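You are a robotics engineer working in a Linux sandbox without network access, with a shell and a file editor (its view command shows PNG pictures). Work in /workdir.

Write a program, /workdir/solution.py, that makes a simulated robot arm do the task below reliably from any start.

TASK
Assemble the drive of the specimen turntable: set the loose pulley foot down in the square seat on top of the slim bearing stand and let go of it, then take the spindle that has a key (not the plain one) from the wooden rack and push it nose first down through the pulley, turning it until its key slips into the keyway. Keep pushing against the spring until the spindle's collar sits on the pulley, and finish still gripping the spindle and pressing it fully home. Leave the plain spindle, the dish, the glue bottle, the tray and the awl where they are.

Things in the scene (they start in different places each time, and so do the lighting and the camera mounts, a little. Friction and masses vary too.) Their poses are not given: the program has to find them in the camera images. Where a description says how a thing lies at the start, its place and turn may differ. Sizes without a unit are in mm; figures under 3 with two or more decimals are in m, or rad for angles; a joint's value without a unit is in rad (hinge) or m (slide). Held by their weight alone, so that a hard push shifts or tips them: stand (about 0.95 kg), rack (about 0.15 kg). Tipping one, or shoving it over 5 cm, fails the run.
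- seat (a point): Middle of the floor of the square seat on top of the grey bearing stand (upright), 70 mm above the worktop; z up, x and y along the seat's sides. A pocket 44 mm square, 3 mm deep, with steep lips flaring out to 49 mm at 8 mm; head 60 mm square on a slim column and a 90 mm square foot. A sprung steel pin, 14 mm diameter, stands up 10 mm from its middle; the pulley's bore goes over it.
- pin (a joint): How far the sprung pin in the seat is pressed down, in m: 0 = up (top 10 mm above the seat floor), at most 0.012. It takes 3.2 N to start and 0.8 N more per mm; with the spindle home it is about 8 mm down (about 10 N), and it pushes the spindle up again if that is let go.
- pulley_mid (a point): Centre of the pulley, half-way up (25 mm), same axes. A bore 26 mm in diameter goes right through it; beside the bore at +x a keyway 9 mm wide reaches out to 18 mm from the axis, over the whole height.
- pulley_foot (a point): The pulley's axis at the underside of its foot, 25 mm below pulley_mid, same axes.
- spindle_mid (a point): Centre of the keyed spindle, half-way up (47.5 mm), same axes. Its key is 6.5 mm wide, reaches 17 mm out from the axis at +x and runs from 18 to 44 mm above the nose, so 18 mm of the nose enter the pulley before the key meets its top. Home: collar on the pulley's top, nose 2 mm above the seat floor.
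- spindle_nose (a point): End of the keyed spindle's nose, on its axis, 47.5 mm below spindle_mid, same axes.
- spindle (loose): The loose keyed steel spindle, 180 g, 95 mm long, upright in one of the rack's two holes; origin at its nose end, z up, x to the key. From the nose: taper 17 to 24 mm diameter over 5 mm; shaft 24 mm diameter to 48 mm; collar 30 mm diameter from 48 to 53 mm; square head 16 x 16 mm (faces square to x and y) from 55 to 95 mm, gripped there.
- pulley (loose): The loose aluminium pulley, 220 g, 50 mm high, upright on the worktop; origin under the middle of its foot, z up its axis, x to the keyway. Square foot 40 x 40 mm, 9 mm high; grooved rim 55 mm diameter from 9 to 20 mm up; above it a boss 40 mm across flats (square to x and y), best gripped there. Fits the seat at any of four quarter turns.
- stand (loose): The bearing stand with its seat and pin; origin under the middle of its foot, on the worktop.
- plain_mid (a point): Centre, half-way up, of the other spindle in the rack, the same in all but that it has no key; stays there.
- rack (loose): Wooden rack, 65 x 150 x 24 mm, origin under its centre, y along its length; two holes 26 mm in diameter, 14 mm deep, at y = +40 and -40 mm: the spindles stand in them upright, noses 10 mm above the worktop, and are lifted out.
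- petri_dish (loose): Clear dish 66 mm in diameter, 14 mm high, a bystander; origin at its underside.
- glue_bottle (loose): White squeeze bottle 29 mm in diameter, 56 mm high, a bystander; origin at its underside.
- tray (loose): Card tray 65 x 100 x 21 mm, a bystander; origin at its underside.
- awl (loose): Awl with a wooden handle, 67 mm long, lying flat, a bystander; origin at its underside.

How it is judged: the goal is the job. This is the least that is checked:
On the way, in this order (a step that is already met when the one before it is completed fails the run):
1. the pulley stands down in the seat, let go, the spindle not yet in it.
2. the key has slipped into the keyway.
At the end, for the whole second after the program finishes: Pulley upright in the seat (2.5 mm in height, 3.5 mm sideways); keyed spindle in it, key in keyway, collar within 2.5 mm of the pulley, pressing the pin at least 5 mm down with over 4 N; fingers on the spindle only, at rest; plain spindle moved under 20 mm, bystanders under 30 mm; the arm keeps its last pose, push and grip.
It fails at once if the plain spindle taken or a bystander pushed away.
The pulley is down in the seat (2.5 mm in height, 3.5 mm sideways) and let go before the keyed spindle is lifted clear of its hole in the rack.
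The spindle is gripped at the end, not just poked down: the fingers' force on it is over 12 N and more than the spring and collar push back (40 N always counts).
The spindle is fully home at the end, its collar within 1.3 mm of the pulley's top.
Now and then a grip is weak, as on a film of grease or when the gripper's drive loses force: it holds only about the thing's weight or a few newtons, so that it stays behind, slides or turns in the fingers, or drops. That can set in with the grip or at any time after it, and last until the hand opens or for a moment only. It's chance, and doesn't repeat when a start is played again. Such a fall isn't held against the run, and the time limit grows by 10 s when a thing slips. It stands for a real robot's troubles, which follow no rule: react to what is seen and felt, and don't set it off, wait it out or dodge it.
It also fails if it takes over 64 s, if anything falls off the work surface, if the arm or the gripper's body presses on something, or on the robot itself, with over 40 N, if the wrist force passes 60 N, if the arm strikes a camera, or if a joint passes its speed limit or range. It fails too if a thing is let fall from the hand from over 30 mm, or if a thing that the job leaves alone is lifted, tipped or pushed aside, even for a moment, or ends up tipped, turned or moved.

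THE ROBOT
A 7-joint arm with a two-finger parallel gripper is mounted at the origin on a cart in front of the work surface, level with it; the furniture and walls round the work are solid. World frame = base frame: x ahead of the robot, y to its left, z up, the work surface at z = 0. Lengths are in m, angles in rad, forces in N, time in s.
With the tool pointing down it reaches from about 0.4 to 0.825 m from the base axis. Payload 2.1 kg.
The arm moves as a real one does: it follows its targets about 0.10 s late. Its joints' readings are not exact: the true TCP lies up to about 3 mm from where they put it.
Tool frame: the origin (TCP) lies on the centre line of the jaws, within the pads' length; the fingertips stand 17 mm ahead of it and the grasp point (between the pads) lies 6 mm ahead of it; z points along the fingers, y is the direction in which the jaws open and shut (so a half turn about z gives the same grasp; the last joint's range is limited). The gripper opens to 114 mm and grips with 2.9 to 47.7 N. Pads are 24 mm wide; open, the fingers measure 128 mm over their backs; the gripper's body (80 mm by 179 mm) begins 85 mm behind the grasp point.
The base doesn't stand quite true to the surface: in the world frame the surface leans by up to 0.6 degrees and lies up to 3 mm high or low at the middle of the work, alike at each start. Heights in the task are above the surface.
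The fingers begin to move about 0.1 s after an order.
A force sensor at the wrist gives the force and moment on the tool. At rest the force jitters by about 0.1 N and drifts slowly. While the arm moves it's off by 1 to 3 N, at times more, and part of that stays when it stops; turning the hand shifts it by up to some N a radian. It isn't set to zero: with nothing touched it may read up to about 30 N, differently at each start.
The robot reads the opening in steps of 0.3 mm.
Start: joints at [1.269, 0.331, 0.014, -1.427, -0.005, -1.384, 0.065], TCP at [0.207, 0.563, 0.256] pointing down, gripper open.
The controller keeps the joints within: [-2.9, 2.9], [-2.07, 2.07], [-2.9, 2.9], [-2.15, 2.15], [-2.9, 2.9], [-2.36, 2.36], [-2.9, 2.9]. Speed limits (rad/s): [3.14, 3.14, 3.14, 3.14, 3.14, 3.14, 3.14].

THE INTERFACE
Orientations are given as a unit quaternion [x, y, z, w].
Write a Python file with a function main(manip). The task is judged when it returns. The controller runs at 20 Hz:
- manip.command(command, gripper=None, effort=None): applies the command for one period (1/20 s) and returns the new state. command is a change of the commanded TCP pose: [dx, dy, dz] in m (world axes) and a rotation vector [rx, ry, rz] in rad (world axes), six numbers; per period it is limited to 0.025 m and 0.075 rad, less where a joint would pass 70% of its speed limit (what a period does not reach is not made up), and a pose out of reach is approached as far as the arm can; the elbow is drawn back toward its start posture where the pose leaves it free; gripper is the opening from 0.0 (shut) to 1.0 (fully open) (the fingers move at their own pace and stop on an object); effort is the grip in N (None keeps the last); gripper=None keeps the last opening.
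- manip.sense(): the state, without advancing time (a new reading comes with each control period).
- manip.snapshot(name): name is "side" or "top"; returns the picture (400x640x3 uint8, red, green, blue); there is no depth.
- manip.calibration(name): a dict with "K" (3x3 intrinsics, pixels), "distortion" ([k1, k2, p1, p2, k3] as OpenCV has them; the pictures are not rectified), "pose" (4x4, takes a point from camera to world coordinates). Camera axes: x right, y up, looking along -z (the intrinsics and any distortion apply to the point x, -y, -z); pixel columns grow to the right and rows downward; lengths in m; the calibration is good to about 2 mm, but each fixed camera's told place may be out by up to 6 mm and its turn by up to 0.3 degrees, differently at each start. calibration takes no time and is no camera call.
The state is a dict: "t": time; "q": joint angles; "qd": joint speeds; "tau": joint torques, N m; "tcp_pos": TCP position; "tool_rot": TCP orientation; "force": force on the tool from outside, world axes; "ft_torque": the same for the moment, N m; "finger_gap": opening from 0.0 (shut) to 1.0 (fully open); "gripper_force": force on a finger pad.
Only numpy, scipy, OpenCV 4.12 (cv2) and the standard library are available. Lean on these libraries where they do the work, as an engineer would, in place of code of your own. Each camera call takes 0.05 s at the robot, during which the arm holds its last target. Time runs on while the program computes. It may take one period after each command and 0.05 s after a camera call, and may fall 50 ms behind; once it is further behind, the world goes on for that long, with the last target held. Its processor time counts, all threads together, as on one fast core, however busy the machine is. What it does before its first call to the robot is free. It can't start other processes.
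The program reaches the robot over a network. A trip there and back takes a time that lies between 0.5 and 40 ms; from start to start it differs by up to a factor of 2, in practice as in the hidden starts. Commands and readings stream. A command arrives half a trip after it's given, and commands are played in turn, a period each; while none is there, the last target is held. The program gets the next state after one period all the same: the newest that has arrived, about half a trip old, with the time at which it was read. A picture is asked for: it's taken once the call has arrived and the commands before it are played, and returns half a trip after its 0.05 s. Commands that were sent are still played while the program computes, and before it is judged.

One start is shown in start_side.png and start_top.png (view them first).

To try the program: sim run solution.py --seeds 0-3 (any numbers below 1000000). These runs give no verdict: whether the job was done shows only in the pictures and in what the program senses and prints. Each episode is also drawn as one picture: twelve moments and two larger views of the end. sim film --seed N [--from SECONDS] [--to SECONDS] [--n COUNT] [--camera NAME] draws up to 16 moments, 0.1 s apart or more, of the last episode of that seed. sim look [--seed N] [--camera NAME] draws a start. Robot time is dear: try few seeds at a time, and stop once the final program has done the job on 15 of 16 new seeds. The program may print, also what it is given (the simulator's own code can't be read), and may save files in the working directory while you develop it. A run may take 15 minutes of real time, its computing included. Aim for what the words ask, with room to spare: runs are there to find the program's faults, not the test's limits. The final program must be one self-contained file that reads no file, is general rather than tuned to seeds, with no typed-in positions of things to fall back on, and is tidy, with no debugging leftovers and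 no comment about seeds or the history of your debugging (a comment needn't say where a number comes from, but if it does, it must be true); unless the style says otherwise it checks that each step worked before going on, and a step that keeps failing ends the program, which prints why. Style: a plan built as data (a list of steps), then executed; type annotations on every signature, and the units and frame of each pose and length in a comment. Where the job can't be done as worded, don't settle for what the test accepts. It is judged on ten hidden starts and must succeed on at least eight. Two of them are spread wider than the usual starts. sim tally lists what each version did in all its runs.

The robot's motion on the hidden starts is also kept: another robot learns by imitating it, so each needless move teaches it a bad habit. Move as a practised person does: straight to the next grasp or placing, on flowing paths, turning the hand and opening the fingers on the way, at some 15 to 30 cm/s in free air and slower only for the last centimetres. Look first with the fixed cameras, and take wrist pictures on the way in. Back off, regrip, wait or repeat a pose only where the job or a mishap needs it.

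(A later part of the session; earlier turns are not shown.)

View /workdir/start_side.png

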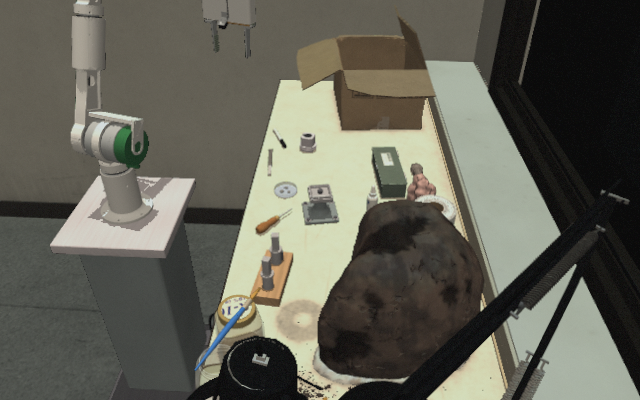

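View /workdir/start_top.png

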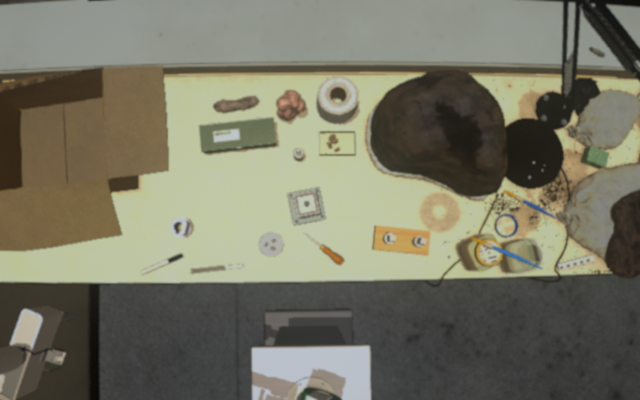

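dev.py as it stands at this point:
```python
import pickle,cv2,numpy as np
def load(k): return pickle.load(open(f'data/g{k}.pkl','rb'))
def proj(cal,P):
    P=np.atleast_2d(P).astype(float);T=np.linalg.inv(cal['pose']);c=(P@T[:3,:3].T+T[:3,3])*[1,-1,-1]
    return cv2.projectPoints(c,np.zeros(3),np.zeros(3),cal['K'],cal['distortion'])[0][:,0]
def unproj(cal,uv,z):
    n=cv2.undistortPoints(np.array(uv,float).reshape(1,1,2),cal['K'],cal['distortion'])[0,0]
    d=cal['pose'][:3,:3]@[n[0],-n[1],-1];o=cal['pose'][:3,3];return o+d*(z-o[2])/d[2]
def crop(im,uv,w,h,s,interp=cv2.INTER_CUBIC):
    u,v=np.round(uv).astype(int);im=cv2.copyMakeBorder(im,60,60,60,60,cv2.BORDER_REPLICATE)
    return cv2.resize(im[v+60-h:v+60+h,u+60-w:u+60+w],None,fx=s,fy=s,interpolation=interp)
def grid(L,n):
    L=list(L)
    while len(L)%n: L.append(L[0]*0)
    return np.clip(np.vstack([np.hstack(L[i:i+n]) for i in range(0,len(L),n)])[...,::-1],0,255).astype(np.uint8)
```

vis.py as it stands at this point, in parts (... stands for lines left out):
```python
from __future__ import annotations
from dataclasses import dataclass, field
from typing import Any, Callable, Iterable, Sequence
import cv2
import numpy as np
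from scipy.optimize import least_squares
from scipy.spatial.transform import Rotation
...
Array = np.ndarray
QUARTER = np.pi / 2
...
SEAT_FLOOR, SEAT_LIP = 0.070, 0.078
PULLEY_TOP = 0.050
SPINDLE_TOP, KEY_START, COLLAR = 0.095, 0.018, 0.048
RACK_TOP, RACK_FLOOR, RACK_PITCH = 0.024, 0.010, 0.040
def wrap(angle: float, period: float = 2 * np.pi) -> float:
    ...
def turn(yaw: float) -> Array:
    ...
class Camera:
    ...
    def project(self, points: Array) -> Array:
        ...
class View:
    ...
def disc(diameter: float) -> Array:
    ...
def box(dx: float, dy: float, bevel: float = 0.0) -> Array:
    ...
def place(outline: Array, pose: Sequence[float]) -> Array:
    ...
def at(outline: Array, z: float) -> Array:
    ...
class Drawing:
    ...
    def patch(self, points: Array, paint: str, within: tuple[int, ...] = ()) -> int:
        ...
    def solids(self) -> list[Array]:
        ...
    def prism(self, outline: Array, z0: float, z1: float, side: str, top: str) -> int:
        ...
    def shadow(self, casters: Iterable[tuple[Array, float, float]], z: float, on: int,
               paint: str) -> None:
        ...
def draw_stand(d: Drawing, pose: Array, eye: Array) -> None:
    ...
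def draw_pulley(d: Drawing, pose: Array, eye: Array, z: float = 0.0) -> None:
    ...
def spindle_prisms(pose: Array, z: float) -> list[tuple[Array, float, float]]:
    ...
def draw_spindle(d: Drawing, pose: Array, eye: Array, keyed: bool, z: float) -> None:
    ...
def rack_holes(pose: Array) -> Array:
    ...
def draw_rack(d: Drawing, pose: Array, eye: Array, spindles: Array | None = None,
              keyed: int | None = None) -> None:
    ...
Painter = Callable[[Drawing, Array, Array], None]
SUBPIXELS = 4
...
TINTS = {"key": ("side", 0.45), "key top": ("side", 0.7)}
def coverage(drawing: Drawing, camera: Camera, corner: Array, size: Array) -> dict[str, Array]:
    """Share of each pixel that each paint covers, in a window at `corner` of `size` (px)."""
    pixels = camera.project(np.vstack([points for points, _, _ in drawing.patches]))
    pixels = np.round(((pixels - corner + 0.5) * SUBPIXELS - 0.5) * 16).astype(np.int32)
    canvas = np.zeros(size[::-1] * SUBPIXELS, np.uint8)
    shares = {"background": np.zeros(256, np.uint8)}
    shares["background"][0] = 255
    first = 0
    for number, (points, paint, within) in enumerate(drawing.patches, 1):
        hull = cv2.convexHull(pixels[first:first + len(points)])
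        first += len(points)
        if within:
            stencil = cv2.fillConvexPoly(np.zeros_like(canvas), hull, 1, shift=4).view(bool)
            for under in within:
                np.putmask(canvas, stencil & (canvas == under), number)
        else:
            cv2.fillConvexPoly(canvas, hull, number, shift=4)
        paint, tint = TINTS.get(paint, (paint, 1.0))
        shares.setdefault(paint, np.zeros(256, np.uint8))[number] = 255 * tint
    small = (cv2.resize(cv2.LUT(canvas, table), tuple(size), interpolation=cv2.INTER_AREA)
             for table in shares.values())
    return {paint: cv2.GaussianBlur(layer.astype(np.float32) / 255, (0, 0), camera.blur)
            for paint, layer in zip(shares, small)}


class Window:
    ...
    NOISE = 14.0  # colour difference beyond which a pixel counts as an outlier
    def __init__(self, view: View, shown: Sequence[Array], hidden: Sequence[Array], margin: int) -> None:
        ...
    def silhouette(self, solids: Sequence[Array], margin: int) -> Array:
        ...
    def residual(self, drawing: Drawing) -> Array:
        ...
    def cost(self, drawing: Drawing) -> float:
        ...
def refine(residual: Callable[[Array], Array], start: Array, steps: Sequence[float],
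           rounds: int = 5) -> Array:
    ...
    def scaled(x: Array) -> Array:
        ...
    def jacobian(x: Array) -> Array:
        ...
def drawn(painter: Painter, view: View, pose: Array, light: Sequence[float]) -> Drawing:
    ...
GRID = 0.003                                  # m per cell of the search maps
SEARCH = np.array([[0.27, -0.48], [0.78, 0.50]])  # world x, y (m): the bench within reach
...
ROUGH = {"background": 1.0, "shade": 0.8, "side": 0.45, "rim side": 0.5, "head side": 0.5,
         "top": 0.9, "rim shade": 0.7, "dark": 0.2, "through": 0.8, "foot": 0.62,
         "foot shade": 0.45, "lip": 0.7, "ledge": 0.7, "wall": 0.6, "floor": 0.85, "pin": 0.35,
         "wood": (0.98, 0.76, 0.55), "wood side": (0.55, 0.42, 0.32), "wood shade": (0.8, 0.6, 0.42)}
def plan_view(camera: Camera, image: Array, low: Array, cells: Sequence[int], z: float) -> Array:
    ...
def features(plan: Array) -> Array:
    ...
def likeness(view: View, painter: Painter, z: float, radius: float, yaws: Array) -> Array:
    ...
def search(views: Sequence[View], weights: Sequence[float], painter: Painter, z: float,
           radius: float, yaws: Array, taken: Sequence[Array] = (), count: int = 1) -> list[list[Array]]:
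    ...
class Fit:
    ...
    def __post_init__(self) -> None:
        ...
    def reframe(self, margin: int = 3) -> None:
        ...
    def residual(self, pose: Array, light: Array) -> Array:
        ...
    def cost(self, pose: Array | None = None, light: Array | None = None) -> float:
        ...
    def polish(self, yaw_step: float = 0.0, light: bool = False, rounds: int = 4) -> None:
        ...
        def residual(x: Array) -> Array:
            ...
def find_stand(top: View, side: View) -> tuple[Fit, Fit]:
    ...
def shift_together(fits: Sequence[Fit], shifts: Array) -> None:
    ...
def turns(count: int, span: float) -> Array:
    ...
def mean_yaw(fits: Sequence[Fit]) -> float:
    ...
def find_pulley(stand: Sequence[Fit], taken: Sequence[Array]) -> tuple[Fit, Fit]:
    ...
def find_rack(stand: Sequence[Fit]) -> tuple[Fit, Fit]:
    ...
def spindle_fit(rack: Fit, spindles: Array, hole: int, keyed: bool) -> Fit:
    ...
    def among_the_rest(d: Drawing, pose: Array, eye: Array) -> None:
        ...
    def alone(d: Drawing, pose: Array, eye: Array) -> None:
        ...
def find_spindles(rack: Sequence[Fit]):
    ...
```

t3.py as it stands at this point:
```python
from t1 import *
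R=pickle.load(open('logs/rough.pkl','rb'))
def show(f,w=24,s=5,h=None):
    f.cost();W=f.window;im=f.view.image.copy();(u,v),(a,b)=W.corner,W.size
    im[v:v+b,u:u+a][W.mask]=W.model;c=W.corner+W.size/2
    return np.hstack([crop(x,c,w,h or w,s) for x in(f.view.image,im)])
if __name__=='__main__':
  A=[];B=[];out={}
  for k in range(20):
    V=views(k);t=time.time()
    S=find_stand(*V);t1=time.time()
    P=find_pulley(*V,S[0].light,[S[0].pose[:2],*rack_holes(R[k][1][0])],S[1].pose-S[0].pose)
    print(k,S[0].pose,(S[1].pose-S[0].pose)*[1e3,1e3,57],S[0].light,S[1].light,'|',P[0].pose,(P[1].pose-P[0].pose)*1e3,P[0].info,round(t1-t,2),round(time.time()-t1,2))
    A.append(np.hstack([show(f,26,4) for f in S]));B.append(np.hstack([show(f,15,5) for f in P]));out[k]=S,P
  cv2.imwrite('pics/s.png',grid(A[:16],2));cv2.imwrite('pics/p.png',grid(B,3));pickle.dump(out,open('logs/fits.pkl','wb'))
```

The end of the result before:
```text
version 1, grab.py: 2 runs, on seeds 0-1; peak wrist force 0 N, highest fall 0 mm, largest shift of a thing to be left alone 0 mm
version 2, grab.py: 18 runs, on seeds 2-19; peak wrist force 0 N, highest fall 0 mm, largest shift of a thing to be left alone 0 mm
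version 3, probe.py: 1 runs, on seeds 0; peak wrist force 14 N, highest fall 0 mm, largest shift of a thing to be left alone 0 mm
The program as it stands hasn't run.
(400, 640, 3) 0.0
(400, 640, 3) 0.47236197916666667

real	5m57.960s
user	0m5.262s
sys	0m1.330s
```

```bash
cd /workdir; cat > reg.py <<'E'
from dev import *
from vis import *
# approximate calibration for look pictures: register to pictures of known pose
sift=cv2.SIFT_create(contrastThreshold=.015);bf=cv2.BFMatcher()
def feat(im): return sift.detectAndCompute(cv2.cvtColor(im,cv2.COLOR_RGB2GRAY),None)
refs={n:[(load(k)[n+'_cal'],*feat(load(k)[n][0])) for k in range(20)] for n in('side','top')}
def rays(cal,uv):
    n=cv2.undistortPoints(np.array(uv,float).reshape(-1,1,2),cal['K'],cal['distortion'])[:,0]
    return np.c_[n[:,0],-n[:,1],-np.ones(len(n))]@cal['pose'][:3,:3].T
for s in range(100,180):
    d={}
    for n in('side','top'):
        im=cv2.imread(f'looks/{s}_{n}.png')[...,::-1].copy();kp,de=feat(im);P=[];U=[]
        for cal,kr,dr in refs[n]:
            m=[a for a,b in bf.knnMatch(de,dr,k=2) if a.distance<.7*b.distance]
            r=rays(cal,[kr[a.trainIdx].pt for a in m]);o=cal['pose'][:3,3]
            p=o+r*((.01-o[2])/r[:,2])[:,None];u=np.array([kp[a.queryIdx].pt for a in m])
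            ok=(p[:,0]>.3)&(p[:,0]<.95)&(abs(p[:,1])<.6);P.append(p[ok]);U.append(u[ok])
        P=np.vstack(P);U=np.vstack(U);T0=np.mean([r[0]['pose'] for r in refs[n]],0);R0=Rotation.from_matrix(T0[:3,:3])
        def pose(x):
            T=np.eye(4);T[:3,:3]=(Rotation.from_rotvec(x[:3])*R0).as_matrix();T[:3,3]=T0[:3,3]+x[3:];return T
        f=lambda x:np.r_[(Camera(cal['K'],cal['distortion'],pose(x),1).project(P)-U).ravel(),x[3:]/.01]
        x=np.zeros(6)
        for sc in(10,3,1): x=least_squares(f,x,loss='cauchy',f_scale=sc,x_scale=.01).x
        d[n]=[im];d[n+'_cal']=dict(K=cal['K'],distortion=cal['distortion'],pose=pose(x))
    pickle.dump(d,open(f'data/g{s}.pkl','wb'))
E
export OMP_NUM_THREADS=1; python reg.py
cat > t6.py <<'E'
from t3 import *
import vis
F={}
for k in range(20):
    V=views(k);S=find_stand(*V);K=find_rack(S);P=find_pulley(S,[S[0].pose[:2],*rack_holes(K[0].pose)]);poses,res=find_spindles(K)
    h=np.argmin([(c1.sum(0)-c0.sum(0).min()).min() for f0,f1,c0,c1 in res]);F[k]=[P,res[1-h][0]]
pickle.dump({k:[[ (f.pose,f.light) for f in x] for x in v] for k,v in F.items()},open('logs/f2.pkl','wb'))
oc=vis.coverage;oconv=cv2.convexHull
G=dict(sh=0,sharp=0,ss=1.2)
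def hull(p):
    h=oconv(p)
    if G['sh'] and h.dtype==np.int32 and G.get('on'):
        q=h[:,0].astype(float);lo,hi=q.min(0),q.max(0);c=(lo+hi)/2;r=np.maximum((hi-lo)/2,16)
        h=np.round(c+(q-c)*(1-G['sh']*16/r)).astype(np.int32)
    return h
cv2.convexHull=hull
def cov(*a):
    G['on']=1;L=oc(*a);G['on']=0
    return {k:v+G['sharp']*(v-cv2.GaussianBlur(v,(0,0),G['ss'])) for k,v in L.items()}
vis.coverage=cov
for j in(0,1):
  def tot(b):
    c=0
    for k in F:
      for x in F[k]: x[j].window.camera.blur=b;c+=x[j].cost()
    return round(c)
  for sh in(0,.5,1,1.5):
    for sharp in(0,.5,1):
      G.update(sh=sh,sharp=sharp);print(j,sh,sharp,[tot(b) for b in(.5,.6,.7,.85,1,1.15)])
E
python t6.py
```

```text
0 0 0 [5409, 4481, 3927, 3607, 3760, 4256]
0 0 0.5 [7047, 5727, 4792, 3928, 3615, 3802]
0 0 1 [8478, 6952, 5792, 4555, 3846, 3692]
0 0.5 0 [5137, 4171, 3603, 3299, 3489, 4029]
0 0.5 0.5 [6820, 5454, 4484, 3602, 3309, 3537]
0 0.5 1 [8283, 6715, 5513, 4235, 3525, 3402]
0 1 0 [5122, 4155, 3591, 3286, 3467, 3993]
0 1 0.5 [6819, 5443, 4471, 3593, 3297, 3516]
0 1 1 [8297, 6717, 5508, 4230, 3518, 3390]
0 1.5 0 [5522, 4599, 4051, 3723, 3834, 4269]
0 1.5 0.5 [7159, 5845, 4916, 4060, 3735, 3878]
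0 1.5 1 [8592, 7076, 5918, 4686, 3977, 3802]
1 0 0 [7445, 7150, 7338, 8124, 9228, 10461]
1 0 0.5 [8683, 7491, 7047, 7245, 8072, 9232]
1 0 1 [10674, 8758, 7698, 7185, 7544, 8460]
1 0.5 0 [7274, 6961, 7154, 7951, 9059, 10293]
1 0.5 0.5 [8543, 7322, 6872, 7081, 7913, 9071]
1 0.5 1 [10547, 8604, 7534, 7028, 7395, 8308]
1 1 0 [7612, 7295, 7457, 8176, 9199, 10363]
1 1 0.5 [8916, 7737, 7289, 7433, 8158, 9214]
1 1 1 [10910, 9039, 8005, 7471, 7733, 8524]
1 1.5 0 [8512, 8182, 8267, 8820, 9673, 10696]
1 1.5 0.5 [9816, 8734, 8281, 8285, 8813, 9684]
1 1.5 1 [11743, 10026, 9062, 8458, 8533, 9117]
```

```bash
cd /workdir; python - <<'E'
s=open('vis.py').read()
s=s.replace('''    pixels = np.round(((pixels - corner + 0.5) * SUBPIXELS - 0.5) * 16).astype(np.int32)
''','''    pixels = (pixels - corner + 0.5) * SUBPIXELS - 0.5
    # OpenCV paints a polygon's border too, so each patch is drawn in by that much first.
    counts = [len(points) for points, _, _ in drawing.patches]
    firsts = np.cumsum([0] + counts[:-1])
    low, high = (np.repeat(f.reduceat(pixels, firsts), counts, axis=0) for f in (np.minimum, np.maximum))
    pixels -= 0.6 * (2 * pixels - low - high) / np.maximum(high - low, 2)
    pixels = np.round(pixels * 16).astype(np.int32)
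''')
open('vis.py','w').write(s)
E
cat > t7.py <<'E'
from t3 import *
import vis
from multiprocessing import Pool
def one(k):
    V=views(k);S=find_stand(*V);K=find_rack(S);P=find_pulley(S,[S[0].pose[:2],*rack_holes(K[0].pose)]);poses,res=find_spindles(K)
    gs=[c1.sum(0)-c0.sum(0).min() for f0,f1,c0,c1 in res];ys=np.arange(24)*15-180
    gs=[np.where(abs(ys)<=75,g,999) for g in gs];h=np.argmin([g.min() for g in gs]);y=ys[gs[h].argmin()]
    tin=[]
    for f in res[h][1]:
        f.pose[2]=y/57.3;f.polish(.1)
        T=dict(vis.TINTS);vis.TINTS.clear();f.cost();c=f.window.colours;vis.TINTS.update(T)
        tin+=[c[n].mean()/c['side'].mean() for n in('key','key top')]
    P[1].cost();c=P[1].window.colours
    txt=f"{k} st{(S[1].pose-S[0].pose)*[1e3,1e3,57]} ry{K[0].pose[2]*57.3:.0f} h{h} g{[round(g.min()) for g in gs]} y{[round(f.pose[2]*57.3) for f in res[h][1]]} tint{np.round(tin,2)} bore{c['dark'].mean()/c['side'].mean():.2f} pul{P[0].info[1]} {((P[1].pose-P[0].pose)-(S[1].pose-S[0].pose))[:2]*1e3}"
    ov=V[0].image.copy()
    return txt,np.hstack([show(f,15,3) for f in P]),np.hstack([show(f,26,2) for f in S]),crop(V[1].image,V[1].camera.project(np.r_[K[1].pose[:2],.05])[0],18,32,5)
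if __name__=='__main__':
    np.set_printoptions(precision=2)
    r=Pool(4).map(one,list(range(20))+list(range(100,180)))
    for x in r: print(x[0])
    cv2.imwrite('pics/p.png',grid([x[1] for x in r[20:]],5));cv2.imwrite('pics/s.png',grid([x[2] for x in r[20:]],5))
E
OMP_NUM_THREADS=1 python t7.py
```

View /workdir/pics/p.png

View /workdir/pics/s.png

```text
0 st[-6.93  4.72  0.49] ry-15 h1 g[15, -50] y[-46, -45] tint[1.03 1.55 0.55 0.59] bore0.45 pul[235, 334, 350, 366] [-0.24  1.88]
1 st[ 7.22 -8.79 -0.07] ry1 h0 g[-104, 13] y[0, 0] tint[1.04 0.81 0.56 0.79] bore0.52 pul[245, 365, 342, 316] [ 0.18 -1.16]
2 st[-3.12 11.09  2.39] ry-10 h1 g[16, -67] y[4, 2] tint[2.03 1.5  0.5  0.86] bore0.44 pul[164, 272, 281, 287] [-0.81  1.01]
3 st[ 3.08 -0.52 -0.54] ry1 h0 g[-11, 13] y[44, 45] tint[1.59 0.84 0.41 1.32] bore0.48 pul[238, 352, 338, 294] [ 1.87 -1.61]
4 st[ 2.2  -1.26  0.18] ry-1 h0 g[-68, 76] y[-13, -10] tint[0.13 0.46 0.76 0.94] bore0.61 pul[164, 316, 284, 319] [-0.89  2.61]
5 st[-3.41  8.05  0.3 ] ry-8 h1 g[22, -74] y[20, 20] tint[0.44 1.06 0.43 0.62] bore0.40 pul[254, 376, 365, 393] [-1.35  2.26]
6 st[ 4.18 10.68  0.27] ry10 h1 g[1, -94] y[39, 33] tint[0.59 1.05 0.49 1.43] bore0.41 pul[189, 241, 290, 300] [1.86 0.95]
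7 st[-6.46  5.93 -0.36] ry-6 h0 g[-84, 64] y[3, 0] tint[0.9  0.85 0.52 1.72] bore0.66 pul[172, 309, 284, 314] [0.1  0.83]
8 st[ 1.64 -3.41  0.33] ry-7 h0 g[-53, 86] y[-15, -10] tint[0.69 0.36 0.69 0.94] bore0.59 pul[204, 371, 322, 297] [-0.14 -1.03]
9 st[-13.36   3.39  -0.42] ry-12 h1 g[70, -59] y[15, 15] tint[0.92 1.53 0.82 1.17] bore0.60 pul[210, 324, 346, 372] [-2.3   4.56]
10 st[-1.84 10.9   0.91] ry-4 h0 g[9, 24] y[41, 45] tint[0.41 0.58 0.72 0.84] bore0.67 pul[187, 256, 286, 297] [-1.79  4.61]
11 st[7.02 9.26 1.07] ry0 h0 g[-76, 57] y[30, 30] tint[0.71 1.03 0.65 1.21] bore0.65 pul[113, 215, 204, 235] [-0.52  4.25]
12 st[-7.33  1.34  0.52] ry1 h1 g[6, -77] y[1, 0] tint[1.35 1.28 0.43 1.25] bore0.37 pul[206, 311, 329, 367] [-0.79 -1.51]
13 st[-7.45  6.2   0.2 ] ry9 h1 g[6, -95] y[-1, 0] tint[0.48 1.66 0.51 0.8 ] bore0.44 pul[245, 394, 362, 390] [-0.75  1.11]
14 st[-1.53 -9.29  0.25] ry-13 h0 g[-64, -12] y[-15, -15] tint[0.99 1.95 0.43 0.22] bore0.50 pul[318, 373, 395, 364] [ 0.42 -0.99]
15 st[-1.33 -0.01  0.06] ry10 h0 g[-20, 15] y[45, 45] tint[0.57 1.03 0.52 1.12] bore0.44 pul[203, 288, 307, 338] [ 0.93 -0.96]
16 st[3.64 2.49 0.16] ry6 h1 g[15, -19] y[49, 50] tint[0.53 1.18 0.66 1.28] bore0.43 pul[254, 385, 361, 331] [ 0.3  -0.21]
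17 st[ 0.82 -7.28  0.31] ry3 h0 g[-71, 18] y[-40, -43] tint[1.17 1.08 0.52 0.69] bore0.43 pul[230, 319, 296, 314] [-0.57 -0.6 ]
18 st[-5.17  7.86  0.07] ry7 h0 g[-47, 77] y[-37, -43] tint[ 0.85 -0.45  0.5   0.47] bore0.50 pul[428, 508, 510, 503] [-1.57  5.05]
19 st[-3.2  -4.22  0.38] ry-2 h0 g[-57, 34] y[1, 5] tint[0.86 1.22 0.45 0.59] bore0.41 pul[208, 347, 315, 283] [-0.64  0.33]
100 st[-2.6   2.62 -0.2 ] ry-6 h0 g[-87, 29] y[3, 0] tint[0.52 0.38 0.5  1.27] bore0.50 pul[219, 335, 323, 306] [0.04 1.12]
101 st[-0.76  1.3  -0.35] ry5 h0 g[-53, 41] y[15, 13] tint[0.24 0.89 0.46 1.25] bore0.43 pul[333, 401, 439, 454] [-1.2   2.72]
102 st[-1.39  5.22 -0.5 ] ry-4 h0 g[-44, 62] y[45, 46] tint[0.72 1.06 0.65 0.97] bore0.65 pul[163, 252, 253, 252] [-0.92  0.77]
103 st[  3.1  -16.48   1.06] ry7 h1 g[11, -7] y[57, 56] tint[0.87 0.69 0.6  1.13] bore0.68 pul[791, 809, 827, 807] [-5.8   8.05]
104 st[-0.88  4.88  0.81] ry0 h1 g[24, -105] y[0, 1] tint[1.14 0.2  0.55 0.95] bore0.47 pul[189, 318, 303, 265] [-1.27 -2.25]
105 st[-1.35  2.44 -0.07] ry7 h1 g[11, -74] y[16, 10] tint[1.32 1.17 0.53 1.73] bore0.53 pul[262, 337, 375, 400] [-0.59  1.52]
106 st[-0.32  2.39 -0.03] ry-13 h1 g[62, -78] y[-51, -57] tint[0.92 0.92 0.45 0.37] bore0.45 pul[793, 891, 901, 896] [-1.91  1.29]
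107 st[-2.54  7.3   0.56] ry-8 h0 g[-64, 56] y[35, 34] tint[0.54 0.79 0.54 1.64] bore0.46 pul[110, 243, 229, 238] [ 0.06 -0.98]
108 st[-2.42  7.1   0.71] ry2 h1 g[43, -121] y[-29, -27] tint[1.38 1.33 0.54 0.58] bore0.47 pul[361, 483, 476, 490] [-0.34 -0.8 ]
109 st[-0.78  2.51 -0.03] ry1 h1 g[55, -48] y[31, 30] tint[0.41 1.56 0.76 1.57] bore0.40 pul[298, 379, 380, 390] [0.36 0.1 ]
110 st[2.13 4.15 0.57] ry-7 h0 g[-59, 20] y[3, 4] tint[1.24 0.99 0.47 0.78] bore0.41 pul[136, 210, 230, 252] [-4.73  1.78]
111 st[-9.65 -5.6  -0.24] ry5 h1 g[-1, -55] y[41, 47] tint[ 0.4  -0.1   0.48  0.93] bore0.48 pul[915, 933, 958, 947] [4.08 3.52]
112 st[-1.25  1.61 -0.  ] ry9 h1 g[13, -62] y[11, 9] tint[0.94 0.69 0.46 0.65] bore0.42 pul[147, 253, 265, 277] [-0.02 -0.37]
113 st[-4.1   3.69  0.31] ry3 h1 g[-4, -73] y[24, 30] tint[0.89 1.17 0.42 1.29] bore0.47 pul[215, 279, 319, 274] [ 0.57 -0.23]
114 st[-2.14  5.03  0.43] ry-14 h1 g[12, -100] y[30, 31] tint[0.72 1.15 0.48 0.88] bore0.50 pul[255, 407, 367, 347] [-1.21  1.44]
115 st[-3.19  6.77  0.49] ry-9 h0 g[-85, 94] y[5, 4] tint[1.01 0.61 0.64 0.75] bore0.60 pul[189, 263, 278, 306] [ 0.19 -1.56]
116 st[-1.92  1.63  0.05] ry-9 h0 g[-68, 56] y[-28, -30] tint[1.34 1.03 0.55 0.94] bore0.46 pul[145, 203, 241, 208] [-0.21  2.22]
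117 st[-10.28 -24.11   1.17] ry-5 h1 g[-14, -35] y[50, 43] tint[-0.08  0.08  0.51 -0.15] bore0.86 pul[336, 335, 344, 340] [ -9.86 -12.07]
118 st[-3.14  3.67  0.33] ry8 h0 g[-35, 44] y[28, 15] tint[0.31 0.83 0.48 1.54] bore0.48 pul[350, 415, 427, 411] [ 0.85 -0.37]
119 st[-2.22  6.77  0.25] ry11 h0 g[-39, 40] y[0, 2] tint[1.23 1.26 0.49 1.27] bore0.44 pul[251, 322, 361, 320] [-0.5  -0.02]
120 st[-3.15  2.13 -0.41] ry-1 h0 g[-99, 57] y[-15, -13] tint[0.83 0.98 0.45 1.22] bore0.44 pul[209, 337, 319, 282] [0.19 1.18]
121 st[-2.36  3.75  0.26] ry5 h1 g[73, -104] y[15, 15] tint[0.67 0.87 0.53 0.62] bore0.54 pul[133, 229, 241, 255] [-0.58 -0.35]
122 st[-2.04  4.3   0.29] ry4 h1 g[40, -118] y[3, 4] tint[0.86 1.23 0.54 1.11] bore0.47 pul[219, 288, 312, 345] [0.35 0.13]
123 st[0.31 5.09 3.81] ry-7 h0 g[-79, 39] y[5, 6] tint[0.61 0.77 0.52 0.66] bore0.43 pul[323, 419, 426, 422] [-1.17 -1.22]
124 st[-0.14  3.53  0.38] ry-10 h1 g[82, -134] y[-13, -9] tint[0.49 0.5  0.54 0.99] bore0.51 pul[251, 349, 376, 350] [-1.05  1.12]
125 st[-3.54  1.37 -0.1 ] ry7 h0 g[4, 53] y[-32, -30] tint[0.78 0.36 1.27 1.  ] bore0.47 pul[219, 312, 330, 359] [0.38 1.32]
126 st[-3.33 -0.77 -0.06] ry-11 h1 g[26, -84] y[-30, -30] tint[1.87 1.14 0.53 0.9 ] bore0.53 pul[165, 286, 269, 291] [-0.3   2.42]
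127 st[-1.44  2.7  -0.02] ry-9 h0 g[-85, 73] y[-23, -30] tint[0.79 0.39 0.51 0.67] bore0.48 pul[162, 242, 243, 255] [-1.62  0.31]
128 st[-1.1   6.1  -0.34] ry-4 h1 g[40, -54] y[-29, -28] tint[1.58 1.77 0.56 0.59] bore0.43 pul[423, 510, 508, 533] [-0.38 -0.04]
129 st[-1.45  4.81 -0.11] ry14 h1 g[15, -62] y[44, 40] tint[0.38 1.19 0.56 0.65] bore0.62 pul[258, 357, 345, 360] [-1.49 -1.29]
130 st[-1.77  0.05 -1.78] ry8 h1 g[3, -15] y[1, 2] tint[0.83 1.17 0.77 0.47] bore0.46 pul[426, 532, 541, 522] [0.86 0.2 ]
131 st[-3.91  6.38  0.2 ] ry6 h0 g[-62, 79] y[-39, -40] tint[1.01 1.22 0.49 0.72] bore0.47 pul[315, 403, 417, 404] [-0.34  0.86]
132 st[-1.75  4.53  0.02] ry13 h0 g[-14, 18] y[-12, -14] tint[1.01 1.05 0.83 0.51] bore0.51 pul[916, 938, 939, 932] [7.14 4.29]
133 st[-3.13  0.42 -0.23] ry6 h1 g[5, -25] y[14, 15] tint[0.77 1.31 0.49 0.53] bore0.45 pul[261, 345, 359, 352] [-0.14  3.45]
134 st[-3.79  4.93 -0.5 ] ry-4 h0 g[-61, 53] y[-45, -48] tint[0.92 0.79 0.46 0.67] bore0.41 pul[303, 391, 397, 402] [ 0.93 -1.62]
135 st[-2.28 -1.07 -0.85] ry-9 h0 g[-41, 79] y[-27, -28] tint[0.82 0.27 0.63 0.59] bore0.44 pul[148, 248, 258, 259] [-0.05  2.01]
136 st[-1.89  2.47  0.34] ry-10 h0 g[-80, 40] y[5, 2] tint[1.19 0.21 0.53 0.94] bore0.44 pul[183, 290, 297, 243] [-0.65  3.19]
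137 st[-2.48  0.01 -0.29] ry8 h0 g[-56, 83] y[5, 5] tint[0.5  1.7  0.65 0.93] bore0.68 pul[172, 279, 289, 267] [0.22 1.19]
138 st[-2.61  2.91  0.07] ry-6 h1 g[55, -39] y[-43, -37] tint[1.01 1.12 0.52 0.63] bore0.44 pul[242, 324, 303, 328] [-0.4   1.48]
139 st[-2.89  3.31  0.32] ry-11 h0 g[-52, 19] y[-29, -32] tint[1.28 0.44 0.54 0.73] bore0.41 pul[233, 356, 344, 340] [0.12 0.88]
140 st[-3.62  5.19  0.92] ry6 h0 g[12, 23] y[-27, -29] tint[0.96 1.   0.81 0.7 ] bore0.39 pul[330, 440, 412, 407] [-1.51  0.77]
141 st[-1.13  3.1   1.09] ry-3 h1 g[15, -61] y[-30, -30] tint[0.94 0.03 0.53 0.62] bore0.41 pul[663, 784, 787, 768] [ 0.16 -2.77]
142 st[-2.96  4.48 -0.14] ry9 h0 g[-42, 84] y[-15, -10] tint[1.41 0.33 0.69 0.78] bore0.73 pul[249, 381, 342, 308] [-1.16 -0.4 ]
143 st[-2.65  2.81 -0.04] ry8 h0 g[-19, 20] y[48, 47] tint[0.53 0.75 0.84 1.12] bore0.47 pul[246, 323, 349, 374] [-0.04  0.87]
144 st[-3.16  7.19  0.96] ry1 h0 g[-113, 14] y[-29, -30] tint[0.51 0.8  0.55 0.87] bore0.45 pul[274, 341, 347, 329] [-0.45 -1.65]
145 st[-2.19  4.32  0.18] ry-2 h0 g[-50, 36] y[-8, -12] tint[0.21 0.7  0.74 0.73] bore0.69 pul[97, 210, 193, 207] [-0.45 -0.32]
146 st[ 0.9  -2.69 -1.38] ry-5 h0 g[-68, 71] y[-15, -13] tint[1.81 1.11 0.58 1.12] bore0.45 pul[288, 392, 399, 391] [-0.56  6.14]
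147 st[-3.54  6.39  0.04] ry-11 h0 g[-41, 60] y[30, 30] tint[0.23 1.6  0.71 0.59] bore0.59 pul[189, 265, 300, 287] [-0.21 -0.81]
148 st[-2.28  7.15 -0.2 ] ry14 h0 g[-20, 58] y[60, 65] tint[0.47 0.53 1.17 1.17] bore0.57 pul[249, 324, 341, 362] [-1.1  -1.07]
149 st[-3.75  2.04  0.47] ry-10 h0 g[-33, 94] y[-34, -30] tint[1.37 1.05 0.68 0.85] bore0.55 pul[191, 339, 306, 262] [-0.11  4.26]
150 st[-4.06  5.69  0.41] ry3 h0 g[-105, 76] y[31, 30] tint[0.5  1.27 0.45 0.79] bore0.39 pul[197, 354, 328, 318] [-0.15  0.01]
151 st[-3.58 -7.25 -2.28] ry13 h0 g[-5, 2] y[30, 30] tint[0.83 0.87 0.54 0.03] bore0.56 pul[500, 536, 519, 529] [-3.34  5.67]
152 st[-2.31  2.66 -0.18] ry4 h0 g[-100, 89] y[15, 15] tint[0.68 0.5  0.45 0.72] bore0.44 pul[208, 281, 325, 268] [-0.83  2.47]
153 st[-3.12  4.71 -0.27] ry-7 h1 g[34, -17] y[15, 20] tint[0.55 1.44 0.41 0.38] bore0.48 pul[320, 377, 408, 409] [-0.28 -0.98]
154 st[-5.64 22.5  -1.2 ] ry13 h0 g[-17, 4] y[-57, -60] tint[0.95 0.95 0.6  0.23] bore0.37 pul[869, 899, 877, 899] [ 0.51 -5.82]
155 st[-1.97  5.   -0.06] ry8 h1 g[10, -48] y[-13, -15] tint[1.22 2.31 0.59 1.1 ] bore0.41 pul[375, 436, 468, 481] [-0.81  0.01]
156 st[-0.15  3.82  0.01] ry-2 h0 g[-73, 49] y[27, 28] tint[0.72 0.66 0.43 0.8 ] bore0.49 pul[110, 241, 212, 190] [-1.15  2.86]
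157 st[-1.37  3.51  0.05] ry-12 h1 g[39, -94] y[30, 30] tint[0.71 0.73 0.53 0.91] bore0.41 pul[178, 289, 297, 314] [-0.73  1.32]
158 st[-2.54  3.12 -0.87] ry-11 h0 g[-17, 51] y[-57, -57] tint[0.99 1.16 0.63 0.8 ] bore0.49 pul[193, 305, 272, 292] [0.24 0.6 ]
159 st[-1.68  2.96 -0.02] ry-12 h1 g[40, 15] y[0, -3] tint[1.18 1.92 0.88 1.06] bore0.66 pul[227, 281, 309, 284] [-0.9   1.01]
160 st[-1.34  3.48  0.55] ry-10 h1 g[-5, -72] y[-35, -32] tint[1.05 1.32 0.44 0.82] bore0.46 pul[329, 418, 397, 376] [-0.83 -2.39]
161 st[-1.95  2.83 -0.16] ry5 h0 g[-50, 57] y[0, 0] tint[1.16 1.29 0.7  1.  ] bore0.69 pul[347, 457, 424, 456] [-0.44  0.63]
162 st[0.68 7.84 0.33] ry9 h1 g[26, -43] y[0, 7] tint[0.81 1.03 0.58 1.11] bore0.46 pul[108, 190, 203, 212] [-1.41 -0.41]
163 st[-1.6   4.34 -0.76] ry12 h1 g[29, -40] y[45, 45] tint[0.83 0.74 0.58 0.83] bore0.40 pul[326, 447, 416, 431] [-0.41  1.85]
164 st[-2.2   4.15  1.12] ry10 h0 g[-23, 53] y[30, 30] tint[0.91 0.7  0.93 1.63] bore0.43 pul[201, 334, 326, 322] [-0.65 -0.37]
165 st[-2.41  3.92  0.17] ry14 h1 g[1, -53] y[48, 46] tint[0.67 0.63 0.54 1.14] bore0.41 pul[206, 322, 296, 297] [-0.1   0.83]
166 st[-1.24  6.8   0.47] ry14 h0 g[-13, 57] y[-31, -30] tint[ 0.66 -0.54  1.1   0.98] bore0.61 pul[434, 560, 535, 502] [-0.05 -1.57]
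167 st[-1.23  7.24  1.51] ry-0 h1 g[20, -105] y[-24, -27] tint[0.94 0.43 0.49 0.75] bore0.42 pul[123, 230, 249, 273] [-0.98 -0.85]
168 st[-1.45  2.64  0.55] ry9 h1 g[-2, -76] y[-30, -26] tint[1.1  1.71 0.54 0.59] bore0.55 pul[434, 518, 527, 517] [-0.38  3.82]
169 st[-4.13  6.17  0.13] ry-5 h0 g[-92, 20] y[15, 17] tint[0.72 1.08 0.57 0.27] bore0.56 pul[240, 391, 349, 303] [0.13 0.6 ]
170 st[-1.62  1.63  0.42] ry12 h1 g[5, -18] y[-30, -29] tint[1.59 0.98 0.68 0.79] bore0.67 pul[239, 341, 327, 294] [-0.85  0.69]
171 st[-2.95  0.94  0.28] ry9 h1 g[3, -37] y[52, 50] tint[0.52 0.79 0.41 0.89] bore0.44 pul[183, 307, 291, 271] [0.04 4.99]
172 st[-2.26  4.78  0.38] ry-3 h0 g[-68, 61] y[-38, -43] tint[1.03 0.79 0.48 0.8 ] bore0.43 pul[206, 279, 306, 306] [-0.06 -0.43]
173 st[-2.33  2.62  0.16] ry11 h0 g[-17, 61] y[30, 30] tint[0.72 0.78 0.74 1.34] bore0.44 pul[168, 297, 269, 295] [0.3 2.8]
174 st[-0.9   8.57  0.39] ry12 h1 g[20, -63] y[41, 41] tint[0.89 0.84 0.55 1.66] bore0.55 pul[138, 247, 256, 263] [-0.59 -1.16]
175 st[-3.9   2.97  0.34] ry8 h1 g[4, -113] y[23, 18] tint[0.89 0.98 0.54 0.98] bore0.48 pul[216, 346, 327, 302] [0.51 2.16]
176 st[-0.54  0.58  0.16] ry4 h1 g[19, -33] y[49, 45] tint[0.41 0.77 0.9  1.22] bore0.44 pul[294, 369, 393, 368] [-0.45  1.47]
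177 st[-1.11  2.5   0.04] ry-2 h0 g[-58, 8] y[-15, -12] tint[1.19 1.01 0.44 0.58] bore0.41 pul[277, 359, 352, 331] [-0.15  5.02]
178 st[-3.2   4.62  0.09] ry12 h0 g[-47, 39] y[6, 4] tint[-0.03  1.42  0.41  0.85] bore0.45 pul[185, 325, 286, 266] [0.02 0.05]
179 st[-3.07  5.91  0.73] ry-14 h0 g[-17, 47] y[0, -3] tint[0.72 0.29 0.59 0.72] bore0.52 pul[289, 360, 393, 392] [-0.01 -0.82]
```

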